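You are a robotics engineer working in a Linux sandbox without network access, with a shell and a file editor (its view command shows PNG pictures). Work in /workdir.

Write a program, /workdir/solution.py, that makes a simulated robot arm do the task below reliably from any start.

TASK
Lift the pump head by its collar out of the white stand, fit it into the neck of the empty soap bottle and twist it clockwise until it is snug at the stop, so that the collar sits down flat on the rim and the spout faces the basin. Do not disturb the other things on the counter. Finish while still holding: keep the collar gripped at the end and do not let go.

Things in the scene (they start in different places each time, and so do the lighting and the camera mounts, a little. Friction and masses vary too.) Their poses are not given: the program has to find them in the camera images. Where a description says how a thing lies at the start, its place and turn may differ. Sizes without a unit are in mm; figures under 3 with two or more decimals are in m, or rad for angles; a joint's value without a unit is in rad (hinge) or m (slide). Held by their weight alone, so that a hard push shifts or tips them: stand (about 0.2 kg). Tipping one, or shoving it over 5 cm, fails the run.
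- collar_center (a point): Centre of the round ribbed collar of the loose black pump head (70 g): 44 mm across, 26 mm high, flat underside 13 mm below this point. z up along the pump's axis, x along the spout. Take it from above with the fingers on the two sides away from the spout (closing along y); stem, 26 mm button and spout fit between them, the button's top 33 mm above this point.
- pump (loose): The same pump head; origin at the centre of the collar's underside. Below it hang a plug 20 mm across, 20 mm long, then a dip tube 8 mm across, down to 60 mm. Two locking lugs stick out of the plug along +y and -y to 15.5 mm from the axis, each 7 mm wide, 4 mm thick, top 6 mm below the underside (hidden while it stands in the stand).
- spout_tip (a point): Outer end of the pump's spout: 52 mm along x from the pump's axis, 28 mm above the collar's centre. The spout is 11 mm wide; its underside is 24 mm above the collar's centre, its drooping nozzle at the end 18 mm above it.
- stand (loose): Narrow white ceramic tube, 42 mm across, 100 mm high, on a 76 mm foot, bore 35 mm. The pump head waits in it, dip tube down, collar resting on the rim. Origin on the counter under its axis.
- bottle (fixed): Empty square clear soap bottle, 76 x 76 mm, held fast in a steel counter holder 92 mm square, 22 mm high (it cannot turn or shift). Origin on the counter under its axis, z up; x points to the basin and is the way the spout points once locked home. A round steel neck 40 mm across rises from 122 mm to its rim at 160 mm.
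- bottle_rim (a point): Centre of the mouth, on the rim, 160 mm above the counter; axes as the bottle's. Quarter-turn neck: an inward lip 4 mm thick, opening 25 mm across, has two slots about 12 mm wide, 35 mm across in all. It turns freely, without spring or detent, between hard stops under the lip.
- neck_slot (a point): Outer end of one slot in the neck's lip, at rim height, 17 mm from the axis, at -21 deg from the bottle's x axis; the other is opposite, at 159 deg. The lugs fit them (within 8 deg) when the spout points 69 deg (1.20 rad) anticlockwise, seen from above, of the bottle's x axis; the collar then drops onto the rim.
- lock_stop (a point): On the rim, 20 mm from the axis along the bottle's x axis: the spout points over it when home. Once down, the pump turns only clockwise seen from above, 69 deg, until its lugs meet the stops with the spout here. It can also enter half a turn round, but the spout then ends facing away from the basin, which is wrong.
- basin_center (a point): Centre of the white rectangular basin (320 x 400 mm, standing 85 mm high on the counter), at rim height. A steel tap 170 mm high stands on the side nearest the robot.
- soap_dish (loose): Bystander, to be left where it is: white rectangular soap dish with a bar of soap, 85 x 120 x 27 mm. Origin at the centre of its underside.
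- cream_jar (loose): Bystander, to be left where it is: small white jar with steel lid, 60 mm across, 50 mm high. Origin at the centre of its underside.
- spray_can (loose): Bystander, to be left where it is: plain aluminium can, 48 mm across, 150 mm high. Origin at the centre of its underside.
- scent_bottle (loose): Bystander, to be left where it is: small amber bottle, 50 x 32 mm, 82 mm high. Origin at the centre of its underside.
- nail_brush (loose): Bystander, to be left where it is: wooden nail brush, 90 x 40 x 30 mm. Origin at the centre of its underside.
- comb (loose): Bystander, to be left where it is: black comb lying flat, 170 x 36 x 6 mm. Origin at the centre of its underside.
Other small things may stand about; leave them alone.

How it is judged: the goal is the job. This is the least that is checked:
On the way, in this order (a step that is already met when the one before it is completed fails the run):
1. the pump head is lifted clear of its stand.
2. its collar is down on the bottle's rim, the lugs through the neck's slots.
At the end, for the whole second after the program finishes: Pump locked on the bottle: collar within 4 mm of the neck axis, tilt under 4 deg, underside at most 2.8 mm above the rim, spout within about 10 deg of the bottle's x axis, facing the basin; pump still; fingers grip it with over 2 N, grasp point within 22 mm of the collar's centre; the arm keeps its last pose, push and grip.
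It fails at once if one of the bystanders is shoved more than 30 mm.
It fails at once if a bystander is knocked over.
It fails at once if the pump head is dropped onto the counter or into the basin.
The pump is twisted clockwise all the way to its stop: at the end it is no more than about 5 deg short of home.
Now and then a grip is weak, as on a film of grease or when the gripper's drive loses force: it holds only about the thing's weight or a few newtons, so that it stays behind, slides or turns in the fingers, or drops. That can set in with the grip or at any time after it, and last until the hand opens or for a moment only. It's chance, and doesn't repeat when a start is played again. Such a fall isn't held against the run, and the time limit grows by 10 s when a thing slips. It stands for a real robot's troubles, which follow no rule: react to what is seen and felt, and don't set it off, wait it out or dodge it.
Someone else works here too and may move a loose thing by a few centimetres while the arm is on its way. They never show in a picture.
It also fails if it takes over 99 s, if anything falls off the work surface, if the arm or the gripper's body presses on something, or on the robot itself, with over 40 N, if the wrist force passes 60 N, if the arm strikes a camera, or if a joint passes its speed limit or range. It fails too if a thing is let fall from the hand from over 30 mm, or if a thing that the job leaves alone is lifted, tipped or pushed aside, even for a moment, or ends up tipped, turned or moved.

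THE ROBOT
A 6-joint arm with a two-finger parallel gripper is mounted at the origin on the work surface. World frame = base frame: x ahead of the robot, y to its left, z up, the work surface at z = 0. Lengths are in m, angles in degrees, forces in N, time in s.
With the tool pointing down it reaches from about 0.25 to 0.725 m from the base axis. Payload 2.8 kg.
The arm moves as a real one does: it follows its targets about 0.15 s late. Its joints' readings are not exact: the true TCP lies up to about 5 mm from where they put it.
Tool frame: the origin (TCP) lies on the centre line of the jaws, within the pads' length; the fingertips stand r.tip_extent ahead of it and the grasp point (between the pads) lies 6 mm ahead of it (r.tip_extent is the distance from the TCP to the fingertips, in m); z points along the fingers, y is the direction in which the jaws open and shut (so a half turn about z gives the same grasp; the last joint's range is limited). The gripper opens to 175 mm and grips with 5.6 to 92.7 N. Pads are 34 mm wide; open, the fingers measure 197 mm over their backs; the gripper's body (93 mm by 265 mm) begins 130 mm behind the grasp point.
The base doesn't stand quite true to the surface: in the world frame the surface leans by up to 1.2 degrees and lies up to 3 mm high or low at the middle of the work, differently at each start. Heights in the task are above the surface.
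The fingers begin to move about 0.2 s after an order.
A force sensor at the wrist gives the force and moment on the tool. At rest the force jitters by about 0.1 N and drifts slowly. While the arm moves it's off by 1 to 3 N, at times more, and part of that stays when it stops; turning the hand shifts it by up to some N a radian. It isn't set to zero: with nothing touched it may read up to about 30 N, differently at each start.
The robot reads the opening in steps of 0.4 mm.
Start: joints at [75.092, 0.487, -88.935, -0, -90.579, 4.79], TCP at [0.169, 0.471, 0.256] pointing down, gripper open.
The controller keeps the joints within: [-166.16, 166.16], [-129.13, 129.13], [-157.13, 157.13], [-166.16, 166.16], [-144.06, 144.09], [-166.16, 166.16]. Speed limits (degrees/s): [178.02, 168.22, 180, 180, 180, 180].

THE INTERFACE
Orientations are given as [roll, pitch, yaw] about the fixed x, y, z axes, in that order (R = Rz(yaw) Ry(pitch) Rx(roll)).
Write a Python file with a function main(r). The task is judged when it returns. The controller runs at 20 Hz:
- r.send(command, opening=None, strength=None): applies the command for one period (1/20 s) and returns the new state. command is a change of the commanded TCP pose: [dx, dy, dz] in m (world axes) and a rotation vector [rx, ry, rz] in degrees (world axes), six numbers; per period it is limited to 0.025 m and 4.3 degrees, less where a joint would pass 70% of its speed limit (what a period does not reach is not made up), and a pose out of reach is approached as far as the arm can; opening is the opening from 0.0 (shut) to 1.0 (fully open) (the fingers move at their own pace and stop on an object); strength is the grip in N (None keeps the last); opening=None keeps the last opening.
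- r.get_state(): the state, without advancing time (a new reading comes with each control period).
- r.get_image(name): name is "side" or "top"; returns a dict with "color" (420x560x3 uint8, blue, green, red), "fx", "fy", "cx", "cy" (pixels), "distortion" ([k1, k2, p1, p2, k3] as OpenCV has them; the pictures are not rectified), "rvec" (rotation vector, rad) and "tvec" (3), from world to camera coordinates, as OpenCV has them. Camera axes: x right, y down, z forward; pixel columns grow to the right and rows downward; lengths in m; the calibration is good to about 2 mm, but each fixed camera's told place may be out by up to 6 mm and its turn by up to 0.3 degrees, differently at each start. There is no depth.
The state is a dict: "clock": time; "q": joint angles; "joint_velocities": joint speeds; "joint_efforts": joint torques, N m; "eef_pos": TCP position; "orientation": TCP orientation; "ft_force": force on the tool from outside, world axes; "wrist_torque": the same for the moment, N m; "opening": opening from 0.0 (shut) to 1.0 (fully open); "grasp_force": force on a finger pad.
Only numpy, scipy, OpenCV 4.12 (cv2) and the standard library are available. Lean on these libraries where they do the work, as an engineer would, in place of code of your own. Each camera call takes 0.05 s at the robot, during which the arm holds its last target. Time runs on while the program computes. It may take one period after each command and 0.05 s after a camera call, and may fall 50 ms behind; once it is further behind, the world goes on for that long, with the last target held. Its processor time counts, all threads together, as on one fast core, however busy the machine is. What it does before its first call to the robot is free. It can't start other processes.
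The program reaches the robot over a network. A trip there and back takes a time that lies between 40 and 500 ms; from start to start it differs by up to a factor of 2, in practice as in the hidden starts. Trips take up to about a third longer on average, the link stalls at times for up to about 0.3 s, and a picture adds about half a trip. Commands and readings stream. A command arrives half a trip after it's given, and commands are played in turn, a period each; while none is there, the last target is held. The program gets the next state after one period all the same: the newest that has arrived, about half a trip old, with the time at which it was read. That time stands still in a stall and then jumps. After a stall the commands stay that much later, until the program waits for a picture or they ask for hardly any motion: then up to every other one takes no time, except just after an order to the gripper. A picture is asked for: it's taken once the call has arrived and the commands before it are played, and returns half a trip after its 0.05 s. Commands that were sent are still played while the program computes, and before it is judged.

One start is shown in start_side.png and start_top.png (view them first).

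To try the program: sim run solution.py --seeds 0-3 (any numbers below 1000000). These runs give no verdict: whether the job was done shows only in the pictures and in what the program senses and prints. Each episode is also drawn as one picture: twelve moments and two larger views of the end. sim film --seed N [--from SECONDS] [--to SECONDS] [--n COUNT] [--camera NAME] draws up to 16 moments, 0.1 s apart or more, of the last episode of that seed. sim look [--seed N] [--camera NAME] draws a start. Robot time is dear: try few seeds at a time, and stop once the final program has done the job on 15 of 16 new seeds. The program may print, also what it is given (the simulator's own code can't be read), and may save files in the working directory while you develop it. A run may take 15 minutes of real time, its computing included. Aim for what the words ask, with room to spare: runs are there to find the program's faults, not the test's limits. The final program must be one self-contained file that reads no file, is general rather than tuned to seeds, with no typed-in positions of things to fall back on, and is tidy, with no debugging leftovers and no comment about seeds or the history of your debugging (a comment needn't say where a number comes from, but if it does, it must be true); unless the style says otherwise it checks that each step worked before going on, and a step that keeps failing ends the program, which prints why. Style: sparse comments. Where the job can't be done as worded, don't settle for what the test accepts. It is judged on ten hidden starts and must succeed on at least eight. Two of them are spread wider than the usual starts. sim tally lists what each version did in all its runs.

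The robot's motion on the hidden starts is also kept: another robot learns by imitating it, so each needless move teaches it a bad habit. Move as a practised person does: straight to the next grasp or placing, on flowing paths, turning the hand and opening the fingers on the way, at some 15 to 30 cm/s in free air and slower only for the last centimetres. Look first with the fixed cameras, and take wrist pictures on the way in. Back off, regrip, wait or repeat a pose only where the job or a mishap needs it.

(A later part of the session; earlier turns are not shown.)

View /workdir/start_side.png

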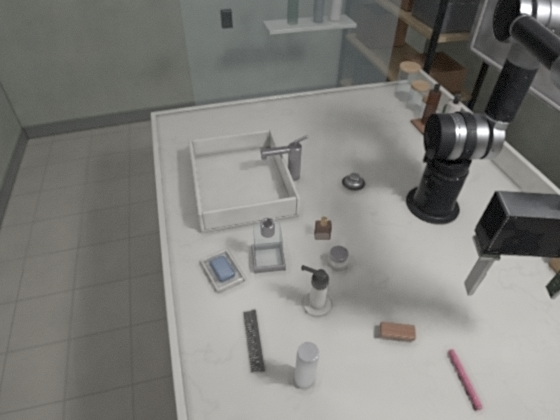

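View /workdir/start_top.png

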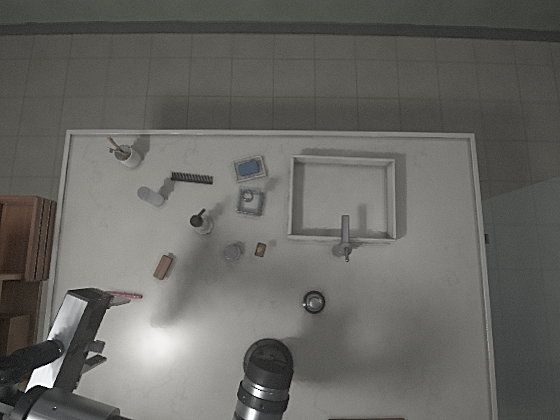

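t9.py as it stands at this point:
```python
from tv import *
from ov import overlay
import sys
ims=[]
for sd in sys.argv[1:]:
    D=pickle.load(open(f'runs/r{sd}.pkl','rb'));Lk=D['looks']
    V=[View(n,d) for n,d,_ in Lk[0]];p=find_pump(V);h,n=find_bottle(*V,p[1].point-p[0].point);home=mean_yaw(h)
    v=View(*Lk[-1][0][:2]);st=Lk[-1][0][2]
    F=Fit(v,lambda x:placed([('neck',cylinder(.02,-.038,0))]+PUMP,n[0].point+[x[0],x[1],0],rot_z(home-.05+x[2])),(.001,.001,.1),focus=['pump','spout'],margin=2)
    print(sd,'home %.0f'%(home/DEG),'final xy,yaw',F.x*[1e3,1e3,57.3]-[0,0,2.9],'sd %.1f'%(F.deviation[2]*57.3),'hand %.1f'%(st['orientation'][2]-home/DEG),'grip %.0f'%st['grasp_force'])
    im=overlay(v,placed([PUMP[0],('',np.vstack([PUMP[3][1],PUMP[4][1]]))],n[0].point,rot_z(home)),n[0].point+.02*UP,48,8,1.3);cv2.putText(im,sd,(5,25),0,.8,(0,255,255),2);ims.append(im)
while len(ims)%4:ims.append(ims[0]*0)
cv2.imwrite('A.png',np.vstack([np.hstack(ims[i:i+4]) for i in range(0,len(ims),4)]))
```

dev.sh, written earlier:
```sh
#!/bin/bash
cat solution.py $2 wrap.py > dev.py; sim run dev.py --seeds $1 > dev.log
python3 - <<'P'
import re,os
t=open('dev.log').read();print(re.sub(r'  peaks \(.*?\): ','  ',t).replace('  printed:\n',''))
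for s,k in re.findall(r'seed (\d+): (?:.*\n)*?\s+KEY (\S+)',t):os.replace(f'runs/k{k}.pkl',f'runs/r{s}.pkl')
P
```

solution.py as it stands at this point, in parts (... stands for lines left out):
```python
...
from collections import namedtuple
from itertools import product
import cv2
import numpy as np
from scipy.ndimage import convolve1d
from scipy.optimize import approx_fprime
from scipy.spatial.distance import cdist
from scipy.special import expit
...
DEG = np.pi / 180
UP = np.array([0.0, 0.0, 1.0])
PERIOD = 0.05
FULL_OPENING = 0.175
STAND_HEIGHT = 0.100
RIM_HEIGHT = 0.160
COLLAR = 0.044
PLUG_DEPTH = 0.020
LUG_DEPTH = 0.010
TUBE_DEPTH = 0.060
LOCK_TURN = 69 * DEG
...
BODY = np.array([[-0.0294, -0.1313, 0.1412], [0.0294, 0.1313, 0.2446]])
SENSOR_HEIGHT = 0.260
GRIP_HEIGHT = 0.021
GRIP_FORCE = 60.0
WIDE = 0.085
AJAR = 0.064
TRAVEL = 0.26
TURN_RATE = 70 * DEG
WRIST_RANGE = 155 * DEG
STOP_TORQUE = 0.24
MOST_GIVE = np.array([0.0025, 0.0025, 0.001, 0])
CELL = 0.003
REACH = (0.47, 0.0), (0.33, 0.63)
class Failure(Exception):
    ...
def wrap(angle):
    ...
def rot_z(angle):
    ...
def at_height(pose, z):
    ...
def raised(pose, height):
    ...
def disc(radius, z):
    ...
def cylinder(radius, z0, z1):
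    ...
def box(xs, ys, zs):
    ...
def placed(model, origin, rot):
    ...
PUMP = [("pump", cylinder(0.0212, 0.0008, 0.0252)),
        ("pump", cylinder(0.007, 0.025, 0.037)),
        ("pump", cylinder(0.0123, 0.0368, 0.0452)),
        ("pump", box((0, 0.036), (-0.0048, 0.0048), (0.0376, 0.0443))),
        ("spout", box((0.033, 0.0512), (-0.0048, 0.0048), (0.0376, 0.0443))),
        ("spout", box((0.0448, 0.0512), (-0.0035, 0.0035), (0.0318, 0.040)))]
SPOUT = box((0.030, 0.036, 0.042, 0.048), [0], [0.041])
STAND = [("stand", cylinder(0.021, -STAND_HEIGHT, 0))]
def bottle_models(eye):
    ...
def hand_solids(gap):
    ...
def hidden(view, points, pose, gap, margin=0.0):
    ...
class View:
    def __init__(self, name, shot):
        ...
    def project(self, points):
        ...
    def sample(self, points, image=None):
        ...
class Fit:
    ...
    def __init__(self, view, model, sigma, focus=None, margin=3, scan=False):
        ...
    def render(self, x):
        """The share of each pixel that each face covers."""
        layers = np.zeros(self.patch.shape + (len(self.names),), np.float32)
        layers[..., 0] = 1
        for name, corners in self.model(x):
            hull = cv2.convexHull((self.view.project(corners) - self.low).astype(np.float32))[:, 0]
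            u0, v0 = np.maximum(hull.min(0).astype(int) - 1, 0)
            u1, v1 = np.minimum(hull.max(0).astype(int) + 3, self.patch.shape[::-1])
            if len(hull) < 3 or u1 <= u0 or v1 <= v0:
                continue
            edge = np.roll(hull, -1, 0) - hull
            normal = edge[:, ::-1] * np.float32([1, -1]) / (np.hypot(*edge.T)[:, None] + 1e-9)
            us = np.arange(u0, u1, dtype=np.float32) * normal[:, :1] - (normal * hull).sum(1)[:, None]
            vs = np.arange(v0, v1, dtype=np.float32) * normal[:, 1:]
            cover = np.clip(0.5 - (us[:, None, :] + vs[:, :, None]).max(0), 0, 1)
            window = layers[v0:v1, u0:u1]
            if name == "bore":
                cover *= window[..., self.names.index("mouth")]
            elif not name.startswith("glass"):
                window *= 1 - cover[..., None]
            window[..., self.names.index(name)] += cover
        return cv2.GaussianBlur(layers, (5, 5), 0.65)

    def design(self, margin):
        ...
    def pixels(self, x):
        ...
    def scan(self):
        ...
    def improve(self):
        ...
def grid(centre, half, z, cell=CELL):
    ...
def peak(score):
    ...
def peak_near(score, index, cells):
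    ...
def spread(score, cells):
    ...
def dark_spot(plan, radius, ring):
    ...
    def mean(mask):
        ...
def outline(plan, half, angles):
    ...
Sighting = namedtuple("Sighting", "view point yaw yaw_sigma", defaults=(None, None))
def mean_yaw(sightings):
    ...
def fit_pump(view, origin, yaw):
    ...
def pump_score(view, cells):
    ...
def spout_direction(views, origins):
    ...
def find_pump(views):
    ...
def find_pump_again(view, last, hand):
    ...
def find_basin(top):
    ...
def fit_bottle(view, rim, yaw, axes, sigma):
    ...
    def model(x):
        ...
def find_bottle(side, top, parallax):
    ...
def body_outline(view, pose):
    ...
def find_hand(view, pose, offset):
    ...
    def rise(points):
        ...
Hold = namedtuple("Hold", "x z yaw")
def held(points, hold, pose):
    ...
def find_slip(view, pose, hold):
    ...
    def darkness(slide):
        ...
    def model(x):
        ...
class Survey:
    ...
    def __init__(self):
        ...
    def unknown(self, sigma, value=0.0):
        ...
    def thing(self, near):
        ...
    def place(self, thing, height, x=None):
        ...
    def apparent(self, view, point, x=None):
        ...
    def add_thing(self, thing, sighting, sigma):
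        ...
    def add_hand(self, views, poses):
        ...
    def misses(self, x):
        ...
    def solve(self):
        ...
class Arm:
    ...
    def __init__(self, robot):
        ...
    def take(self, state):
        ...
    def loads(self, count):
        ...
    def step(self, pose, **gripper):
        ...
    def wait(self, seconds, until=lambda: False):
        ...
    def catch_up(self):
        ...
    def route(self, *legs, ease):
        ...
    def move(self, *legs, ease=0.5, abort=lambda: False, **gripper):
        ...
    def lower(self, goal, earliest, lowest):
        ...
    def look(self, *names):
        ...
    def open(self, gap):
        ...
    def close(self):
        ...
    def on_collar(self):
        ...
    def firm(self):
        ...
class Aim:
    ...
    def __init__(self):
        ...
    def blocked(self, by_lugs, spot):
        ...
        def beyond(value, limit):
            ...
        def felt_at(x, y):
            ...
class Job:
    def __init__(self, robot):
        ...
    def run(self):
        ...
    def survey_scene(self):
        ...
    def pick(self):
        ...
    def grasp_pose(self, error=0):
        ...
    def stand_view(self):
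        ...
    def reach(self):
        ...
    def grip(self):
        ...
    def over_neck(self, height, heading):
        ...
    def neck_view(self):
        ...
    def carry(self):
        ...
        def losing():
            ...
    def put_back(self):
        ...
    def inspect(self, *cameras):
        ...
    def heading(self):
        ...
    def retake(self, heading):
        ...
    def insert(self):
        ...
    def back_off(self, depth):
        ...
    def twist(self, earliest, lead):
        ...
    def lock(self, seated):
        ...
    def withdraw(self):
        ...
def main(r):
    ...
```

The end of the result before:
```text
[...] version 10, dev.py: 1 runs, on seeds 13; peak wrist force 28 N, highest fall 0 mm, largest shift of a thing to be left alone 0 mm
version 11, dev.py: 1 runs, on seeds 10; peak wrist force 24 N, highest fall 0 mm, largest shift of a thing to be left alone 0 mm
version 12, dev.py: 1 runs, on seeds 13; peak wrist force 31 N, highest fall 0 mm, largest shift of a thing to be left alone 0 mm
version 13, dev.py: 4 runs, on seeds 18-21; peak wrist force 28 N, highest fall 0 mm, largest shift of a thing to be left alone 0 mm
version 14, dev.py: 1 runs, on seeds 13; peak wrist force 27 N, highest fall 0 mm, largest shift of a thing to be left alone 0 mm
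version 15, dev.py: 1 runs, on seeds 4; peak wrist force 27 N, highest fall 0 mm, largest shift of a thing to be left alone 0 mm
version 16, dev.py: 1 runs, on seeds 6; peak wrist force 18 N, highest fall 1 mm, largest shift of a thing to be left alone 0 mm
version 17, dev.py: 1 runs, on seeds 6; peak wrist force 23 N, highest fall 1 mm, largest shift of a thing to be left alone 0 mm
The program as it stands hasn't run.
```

```bash
cd /workdir && sed -n '836,$p' solution.py; wc -l solution.py
```

```text
            clear = max(arm.pose[2], self.grasp[2] + TUBE_DEPTH + droop + 0.03)
            arm.move((at_height(arm.pose, clear), 0.15), (at_height(self.grasp, clear), 0.15))
        arm.lower(self.grasp, self.grasp[2] + droop, self.grasp[2] - 0.002)

    def inspect(self, *cameras):
        """Looks at how the pump sits in the hand; returns the arm's error at this pose."""
        arm, survey = self.arm, self.survey
        views, poses = arm.look(*cameras)
        error = survey.add_hand(views, poses)
        survey.solve()
        hand = np.r_[survey.apparent(views[0], poses[0][:3] + survey.x[error]), poses[0][3]]
        slip = find_slip(views[0], hand, self.hold) if arm.on_collar() else None
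        self.slipped |= not arm.firm()
        if slip is not None and abs(slip).max() > (0.002 if self.slipped else 0.005):
            print("the pump head has slid in the fingers")
            self.hold = Hold(self.hold.x + slip[0], self.hold.z + slip[1], self.hold.yaw)
            self.slipped = True
        return survey.x[error]

    def heading(self):
        return self.arm.actual[3] + self.hold.yaw

    def retake(self, heading):
        """Takes a fresh, square grip on the pump head while it stands in the neck."""
        print("renewing the grip")
        self.hold = Hold(0.0, -GRIP_HEIGHT, 0.0)
        for _ in range(3):
            self.arm.open(AJAR)
            self.arm.move((self.over_neck(0, heading), 0.08), ease=0.3)
            self.arm.close()
            if self.arm.firm():
                self.slipped = False
                return
        raise Failure("the pump head could not be gripped in the neck")

    def insert(self):
        """Lowers the plug and the lugs through the neck; True if the collar is felt to seat.

        After a slip the hand's height says little. The grip is then renewed, and the twist will tell.
        """
        arm = self.arm
        for _ in range(5):
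            heading = self.home + LOCK_TURN + self.aim.best[2]
            self.shift = rot_z(heading) @ [*self.aim.best[:2], 0]
            seat = self.over_neck(0, heading)
            if not arm.on_collar():
                if arm.gap > 0.01:
                    arm.lower(seat, arm.pose[2], seat[2] + PLUG_DEPTH)
                break
            touch = arm.lower(seat, seat[2] + PLUG_DEPTH + (0.004 if self.slipped else 0.002), seat[2] - 0.006)
            if touch is None or not arm.firm():
                break
            height = touch - seat[2]
            if height < LUG_DEPTH / 2:
                if self.slipped:
                    break
                self.rim[2] += height
                return True
            spot = self.back_off(height)
            if spot is None:
                break
            by_lugs = height < (LUG_DEPTH + PLUG_DEPTH) / 2
            print("the lugs landed on the lip" if by_lugs else "the plug landed on the lip")
            self.aim.blocked(by_lugs, spot)
        self.retake(arm.pose[3] + self.hold.yaw)
        return False

    def back_off(self, depth):
        """Lifts off the lip; returns where it was touched, from the pump's axis, if that was felt clearly."""
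        arm = self.arm
        first = len(arm.wrenches) - 4
        arm.move((raised(arm.pose, 0.004), 0.03), ease=0.2)
        arm.catch_up()
        arm.wait(1.0, lambda: arm.loads(3)[:, 2].max() < 1.0)
        loads = np.array(arm.wrenches[first:]) - (arm.rest + np.mean(arm.wrenches[-3:], 0)) / 2
        load = loads[loads[:, 2] >= 0.5 * loads[:, 2].max()].mean(0)
        if load[2] < 4.5:
            return None
        force, moment = load.reshape(2, 3) @ rot_z(arm.pose[3])
        lever = SENSOR_HEIGHT - self.hold.z + depth
        spot = np.array([-moment[1] - lever * force[0], moment[0] - lever * force[1]]) / force[2] - [self.hold.x, 0]
        spot = spot @ rot_z(self.hold.yaw)[:2, :2]
        return spot * min(1, 0.016 / np.hypot(*spot))

    def twist(self, earliest, lead):
        """Turns the pump clockwise to its stop, which may come from heading earliest on.

        From there the command stays within lead of the readings. Returns the heading at
        the stop, or None if none is felt.
        """
        arm, rate, give = self.arm, 0.0, np.zeros(4)
        first = target = arm.pose[3] + self.hold.yaw
        trail = []
        for _ in range(300):
            heading, load = self.heading(), arm.loads(3).mean(0)
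            trail.append((heading, load[5]))
            # The sensor's zero moves as the hand turns, so only a steep rise counts.
            before = next((torque for h, torque in reversed(trail) if h > heading + 6 * DEG), trail[0][1])
            if load[5] - before > STOP_TORQUE * (1 if heading < earliest else 4):
                arm.move((self.over_neck(0, max(target, heading - 0.5 * DEG)) + give, 0.05), ease=0.2)
                return heading
            if heading < self.home - (20 * DEG if arm.firm() else 0) or not arm.on_collar():
                break
            limit = min(heading, earliest) - lead
            rate = np.clip(5 * (target - limit), 0, min(rate + 10 * DEG, TURN_RATE))
            target -= rate * PERIOD
            # Give way to side loads, so that both lugs meet their stops, and keep a light push.
            give[:2] += 1e-5 * load[:2] * max(1 - 3 / np.hypot(*load[:2]), 0)
            if heading < first - 2 * DEG:
                give[2] += 3e-6 * np.clip(load[2] - 10, -10, 10)
            give[:] = np.clip(give, -MOST_GIVE, MOST_GIVE)
            arm.step(self.over_neck(0, target) + give)
        return None

    def lock(self, seated):
        """Twists the pump home with a firm grip; False if the lugs prove not to be under the lip."""
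        arm = self.arm
        stop, slack = self.twist(self.home + 1 * DEG, 4.5 * DEG), 10 * DEG
        for _ in range(3):
            arm.catch_up()
            if arm.firm() and (stop is not None or not seated):
                return stop is not None and stop < self.home + slack
            # A pump that slips lags until a finger meets its spout, so the hand turns back.
            self.retake(self.home + 10 * DEG)
            stop, slack = self.twist(self.heading() + 1 * DEG, 3 * DEG), 25 * DEG
        raise Failure("the pump head does not come to its stop")

    def withdraw(self):
        arm = self.arm
        entry = at_height(self.over_neck(0, self.home + LOCK_TURN), arm.pose[2] + 0.001)
        arm.move((entry, 0.05), (raised(entry, PLUG_DEPTH), 0.03), (self.neck_view(), 0.12))
        self.slipped = True
        self.inspect("side")


def main(r):
    try:
        Job(r).run()
        print("the pump head is locked on the bottle")
    except Failure as reason:
        print("stopped:", reason)
976 solution.py
```

```bash
cd /workdir && python3 - <<'P'
s=open('solution.py').read()
s=s.replace('''        """The share of each pixel that each face covers."""''','''        """The share of each pixel that each face covers; glass hides nothing, and the bore shows only in the mouth."""''')
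s=s.replace("max(1 - 3 / np.hypot(*load[:2]), 0)","(1 - 3 / max(np.hypot(*load[:2]), 3))")
open('solution.py','w').write(s)
import ast,re
t=ast.parse(s)
names=[n.name for n in ast.walk(t) if isinstance(n,(ast.FunctionDef,ast.ClassDef))]+[x.id for n in t.body if isinstance(n,ast.Assign) for x in n.targets if isinstance(x,ast.Name)]
print([n for n in names if len(re.findall(r'\b'+n+r'\b',s))<2])
print([(i+1,len(l)) for i,l in enumerate(s.split('\n')) if len(l)>125])
P
./dev.sh 100-103 | grep -v drawn; python3 t9.py 100 101 102 103
```

```text
['main']
[(523, 129)]
seed 100: ran (22.46 s, 0.82 s of it while the program computed)
  {'wrist_N': 31.28, 'joint_speed': 0.39}
     . find_pump_again (array([0.04, 0.22]), -0.3)
     . find_slip [-0.1  -1.01]
     . lower (17.1917, 0.55, 0.3, array([0., 0., 0.]))
     . twist (19.6417, -2.8)
     . lock (np.True_, -3.4, array([-0.63, -0.4 , 19.79, -0.43,  0.5 ,  0.21]))
    the pump head is locked on the bottle
     . end 20.2917
    KEY 0.5364
seed 101: ran (24.36 s, 0.86 s of it while the program computed)
  {'wrist_N': 26.58, 'joint_speed': 0.39}
     . find_pump_again (array([ 0.09, -0.16]), 0.2)
     . find_slip [ 0.34 -3.39]
     . lower (18.7917, 0.75, 2.8, array([0., 0., 0.]))
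     . twist (21.0583, 0.8)
     . lock (np.True_, 0.2, array([-0.18, -7.63, 20.25, -1.87, -0.56,  1.08]))
    the pump head is locked on the bottle
     . end 21.9333
    KEY 0.5467
seed 102: ran (25.76 s, 0.85 s of it while the program computed)
  {'wrist_N': 27.42, 'joint_speed': 0.39}
     . find_pump_again (array([-0.01, -0.06]), 0.2)
     . find_slip [-1.51 -0.18]
     . lower (20.075, 0.7000000000000001, -1.5, array([0., 0., 0.]))
     . twist (22.4667, -1.4)
     . lock (np.True_, -2.0, array([-0.42, -7.8 , 18.2 , -1.9 ,  0.08,  0.46]))
    the pump head is locked on the bottle
     . end 23.25
    KEY 0.5035
seed 103: ran (26.9 s, 0.77 s of it while the program computed)
  {'wrist_N': 28.08, 'joint_speed': 0.39}
     . find_pump_again (array([-0.04, -0.17]), -0.3)
     . find_slip [ 0.71 -1.9 ]
     . lower (16.0333, 0.6000000000000001, 9.7, array([0., 0., 0.]))
     . back_off [-7.6  14.08]
    the lugs landed on the lip
     . lower (21.0417, 0.6000000000000001, 0.2, array([-0.57, -1.89,  0.  ]))
     . twist (24.0, -4.8)
     . lock (np.True_, -5.6, array([ 0.33,  6.43, 11.51,  2.  , -0.05,  0.31]))
    the pump head is locked on the bottle
     . end 24.7
    KEY 0.5042
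4 run

100 home -81 final xy,yaw [-1.   0.4 -1.7] sd 1.2 hand -3.3 grip 60
101 home -94 final xy,yaw [ 0.   0.5 -0.2] sd 1.7 hand 0.2 grip 60
102 home -90 final xy,yaw [-0.1  0.1 -3.7] sd 1.1 hand -1.8 grip 60
103 home -82 final xy,yaw [-0.2 -0.  -2. ] sd 2.8 hand -5.5 grip 60
```

```bash
cd /workdir && ./dev.sh 104-107 | grep -v drawn; python3 t9.py 104 105 106 107
```

```text
seed 104: ran (24.95 s, 0.87 s of it while the program computed)
  {'wrist_N': 27.82, 'joint_speed': 0.39}
     . find_pump_again (array([0.05, 0.04]), -2.2)
     . find_slip [ 0.38 -0.27]
     . lower (19.2917, 0.65, -0.7, array([0., 0., 0.]))
     . twist (21.85, -3.0)
     . lock (np.True_, -3.7, array([-1.15, -0.45, 14.73, -0.02,  0.48,  0.24]))
    the pump head is locked on the bottle
     . end 22.6083
    KEY 0.5230
seed 105: ran (25.96 s, 0.8 s of it while the program computed)
  {'wrist_N': 25.42, 'joint_speed': 0.39}
     . find_pump_again (array([-0.06, -0.12]), 0.0)
     . find_slip [-0.16 -3.09]
     . lower (19.65, 0.75, 0.9, array([0., 0., 0.]))
     . twist (22.6667, -3.8)
     . lock (np.True_, -4.5, array([-1.46, -0.73, 12.98, -0.06,  0.63,  0.24]))
    the pump head is locked on the bottle
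     . end 23.5417
    KEY 0.5089
seed 106: ran (25.68 s, 0.79 s of it while the program computed)
  {'wrist_N': 33.45, 'joint_speed': 0.39}
     . find_pump_again (array([-0.11, -0.6 ]), 0.6)
     . find_slip [-0.39 -0.36]
     . lower (19.975, 0.65, -0.3, array([0., 0., 0.]))
     . twist (22.5333, -2.8)
     . lock (np.True_, -3.7, array([ 0.36, -5.95, 19.37, -1.23, -0.24,  0.23]))
    the pump head is locked on the bottle
     . end 23.325
    KEY 0.5478
seed 107: ran (21.41 s, 0.74 s of it while the program computed)
  {'wrist_N': 25.54, 'joint_speed': 0.39}
     . find_pump_again (array([-0.22, -0.07]), 0.4)
     . find_slip [-0.64 -0.73]
     . lower (16.2, 0.55, 1.3, array([0., 0., 0.]))
     . twist (18.6333, -3.0)
     . lock (np.True_, -3.7, array([ 2.55, -0.47, 14.24, -0.11, -0.89,  0.3 ]))
    the pump head is locked on the bottle
     . end 19.2917
    KEY 0.5114
4 run

104 home -96 final xy,yaw [-0.4  0.8 -2.7] sd 0.9 hand -3.6 grip 60
105 home -88 final xy,yaw [-1.   0.1 -2.5] sd 1.0 hand -4.2 grip 60
106 home -99 final xy,yaw [-0.1  0.4 -3.3] sd 0.7 hand -3.4 grip 60
107 home -73 final xy,yaw [ 0.   0.  -3.2] sd 4.6 hand -3.6 grip 60
```

```bash
cd /workdir && sim run solution.py --seeds 108-111
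```

```text
seed 108: ran (24.47 s, 0.73 s of it while the program computed)
  peaks (forces smoothed over 0.04 s; joint_speed as a share of its limit): {'wrist_N': 24.77, 'joint_speed': 0.39}
  printed:
    the pump head is locked on the bottle
seed 109: ran (23.9 s, 0.85 s of it while the program computed)
  peaks (forces smoothed over 0.04 s; joint_speed as a share of its limit): {'wrist_N': 28.73, 'joint_speed': 0.39}
  printed:
    the pump head is locked on the bottle
seed 110: ran (23.85 s, 0.72 s of it while the program computed)
  peaks (forces smoothed over 0.04 s; joint_speed as a share of its limit): {'wrist_N': 27.32, 'joint_speed': 0.39}
  printed:
    no sure hold on the pump head: taking it again
    the pump head is locked on the bottle
seed 111: ran (21.37 s, 0.72 s of it while the program computed)
  peaks (forces smoothed over 0.04 s; joint_speed as a share of its limit): {'wrist_N': 28.86, 'joint_speed': 0.39}
  printed:
    the pump head is locked on the bottle
seed 108 drawn, picture: /workdir/pics/film_72_108.png
seed 109 drawn, picture: /workdir/pics/film_72_109.png
seed 110 drawn, picture: /workdir/pics/film_72_110.png
seed 111 drawn, picture: /workdir/pics/film_72_111.png
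4 run
```

View /workdir/pics/film_72_110.png

```bash
cd /workdir && sim run solution.py --seeds 112-115
```

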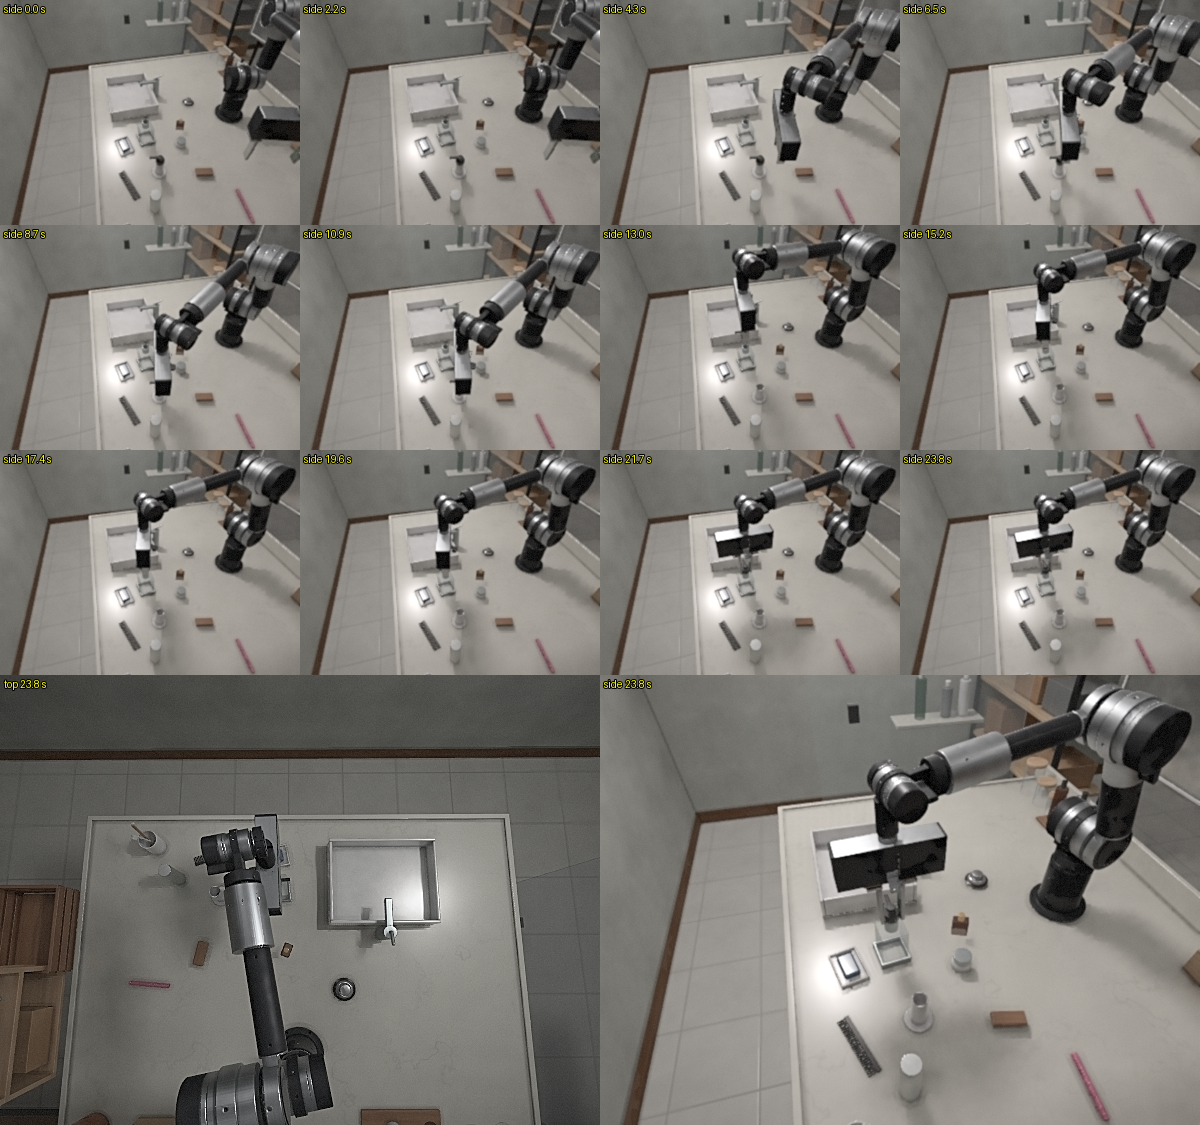

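```text
seed 112: ran (25.33 s, 0.74 s of it while the program computed)
  peaks (forces smoothed over 0.04 s; joint_speed as a share of its limit): {'wrist_N': 25.82, 'joint_speed': 0.39}
  printed:
    the pump head is locked on the bottle
seed 113: ran (21.57 s, 0.78 s of it while the program computed)
  peaks (forces smoothed over 0.04 s; joint_speed as a share of its limit): {'wrist_N': 29.87, 'joint_speed': 0.39}
  printed:
    the pump head is locked on the bottle
seed 114: ran (24.63 s, 0.68 s of it while the program computed)
  peaks (forces smoothed over 0.04 s; joint_speed as a share of its limit): {'wrist_N': 26.87, 'joint_speed': 0.39}
  printed:
    the pump head is locked on the bottle
seed 115: ran (25.07 s, 0.72 s of it while the program computed)
  peaks (forces smoothed over 0.04 s; joint_speed as a share of its limit): {'wrist_N': 27.62, 'joint_speed': 0.39}
  printed:
    the pump head is locked on the bottle
seed 112 drawn, picture: /workdir/pics/film_76_112.png
seed 113 drawn, picture: /workdir/pics/film_76_113.png
seed 114 drawn, picture: /workdir/pics/film_76_114.png
seed 115 drawn, picture: /workdir/pics/film_76_115.png
4 run
```

```bash
cd /workdir && python3 - <<'P'
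import cv2,numpy as np,glob
t=[]
for s in range(108,116):
    im=cv2.imread(glob.glob(f'pics/film_7*_{s}.png')[0])[675:,600:][130:400,160:430]
    im=cv2.resize(im,None,fx=1.7,fy=1.7,interpolation=cv2.INTER_CUBIC);cv2.putText(im,str(s),(5,20),0,.7,(0,255,255),2);t.append(im)
cv2.imwrite('B.png',np.vstack([np.hstack(t[:4]),np.hstack(t[4:])]))
P
sim tally | tail -4; grep -n -i "seed\|debug\|DBG\|open(\|print(" solution.py
```

View /workdir/B.png

```text
version 16, dev.py: 1 runs, on seeds 6; peak wrist force 18 N, highest fall 1 mm, largest shift of a thing to be left alone 0 mm
version 17, dev.py: 1 runs, on seeds 6; peak wrist force 23 N, highest fall 1 mm, largest shift of a thing to be left alone 0 mm
version 18, dev.py: 8 runs, on seeds 100-107; peak wrist force 34 N, highest fall 0 mm, largest shift of a thing to be left alone 0 mm
version 19, solution.py as it stands: 8 runs, on seeds 108-115; peak wrist force 30 N, highest fall 0 mm, largest shift of a thing to be left alone 0 mm
652:    def open(self, gap):
725:            print("the lugs are not under the lip: inserting the pump head anew")
751:            print("no sure hold on the pump head: taking it again")
754:                arm.open(AJAR)
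757:                arm.open(WIDE)
787:            print("the pump head has been moved")
850:            print("the pump head has slid in the fingers")
860:        print("renewing the grip")
863:            self.arm.open(AJAR)
898:            print("the lugs landed on the lip" if by_lugs else "the plug landed on the lip")
974:        print("the pump head is locked on the bottle")
976:        print("stopped:", reason)
```

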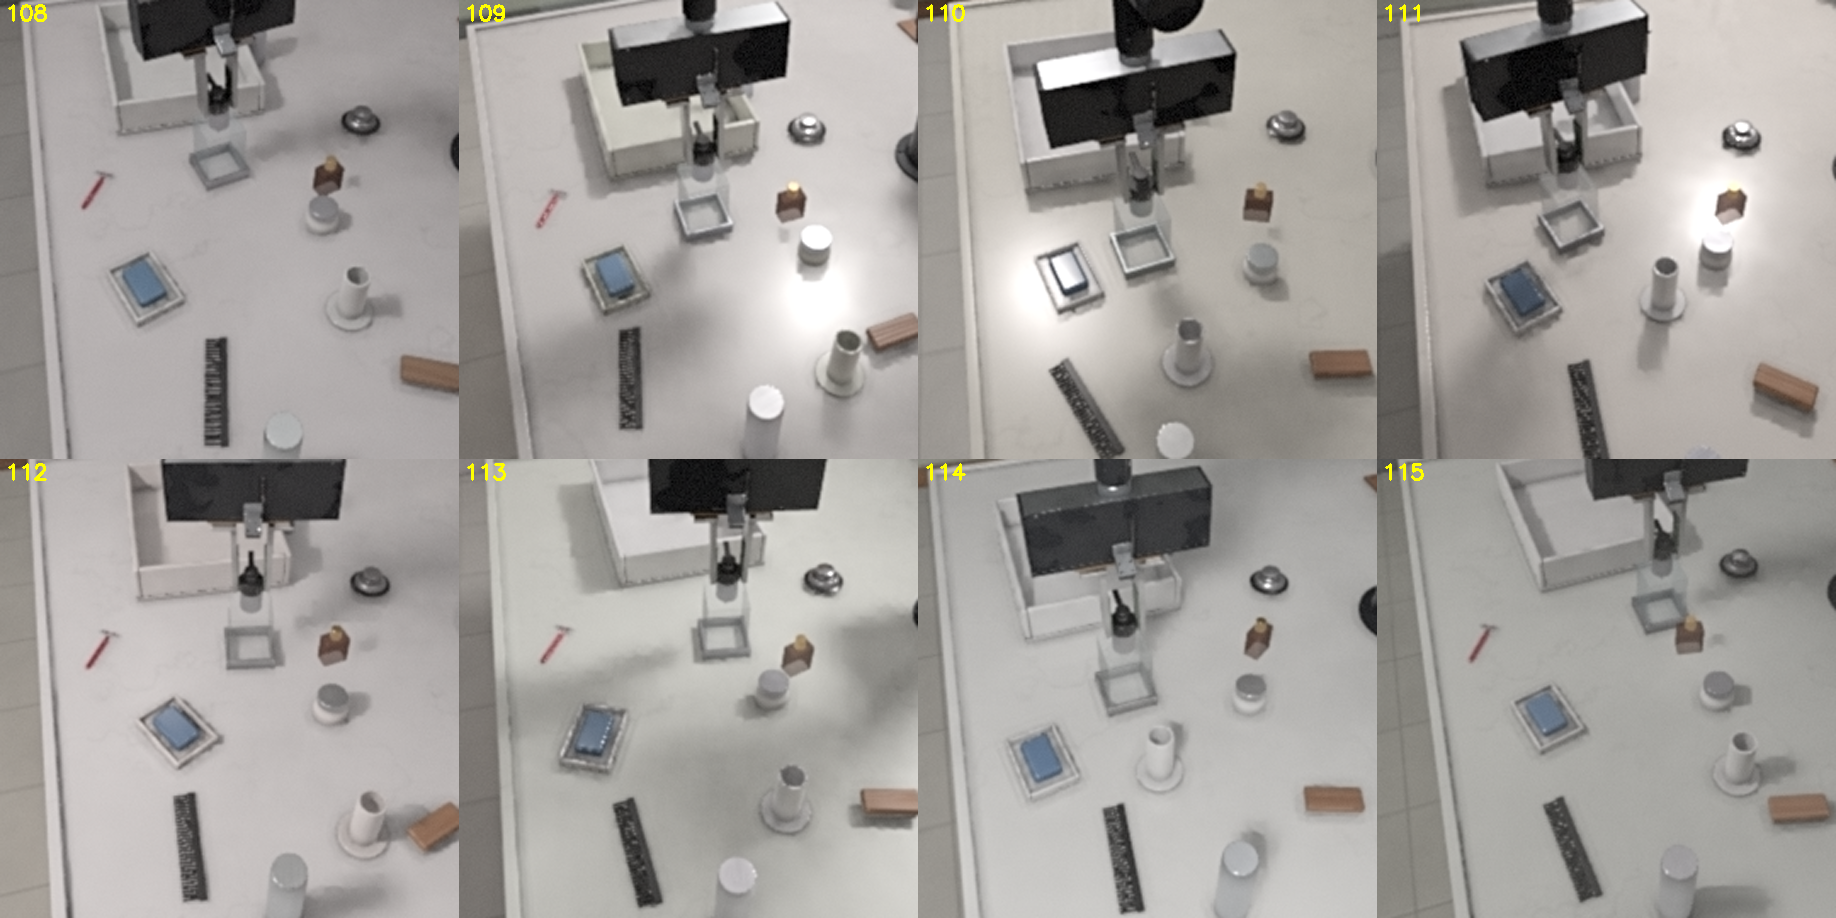

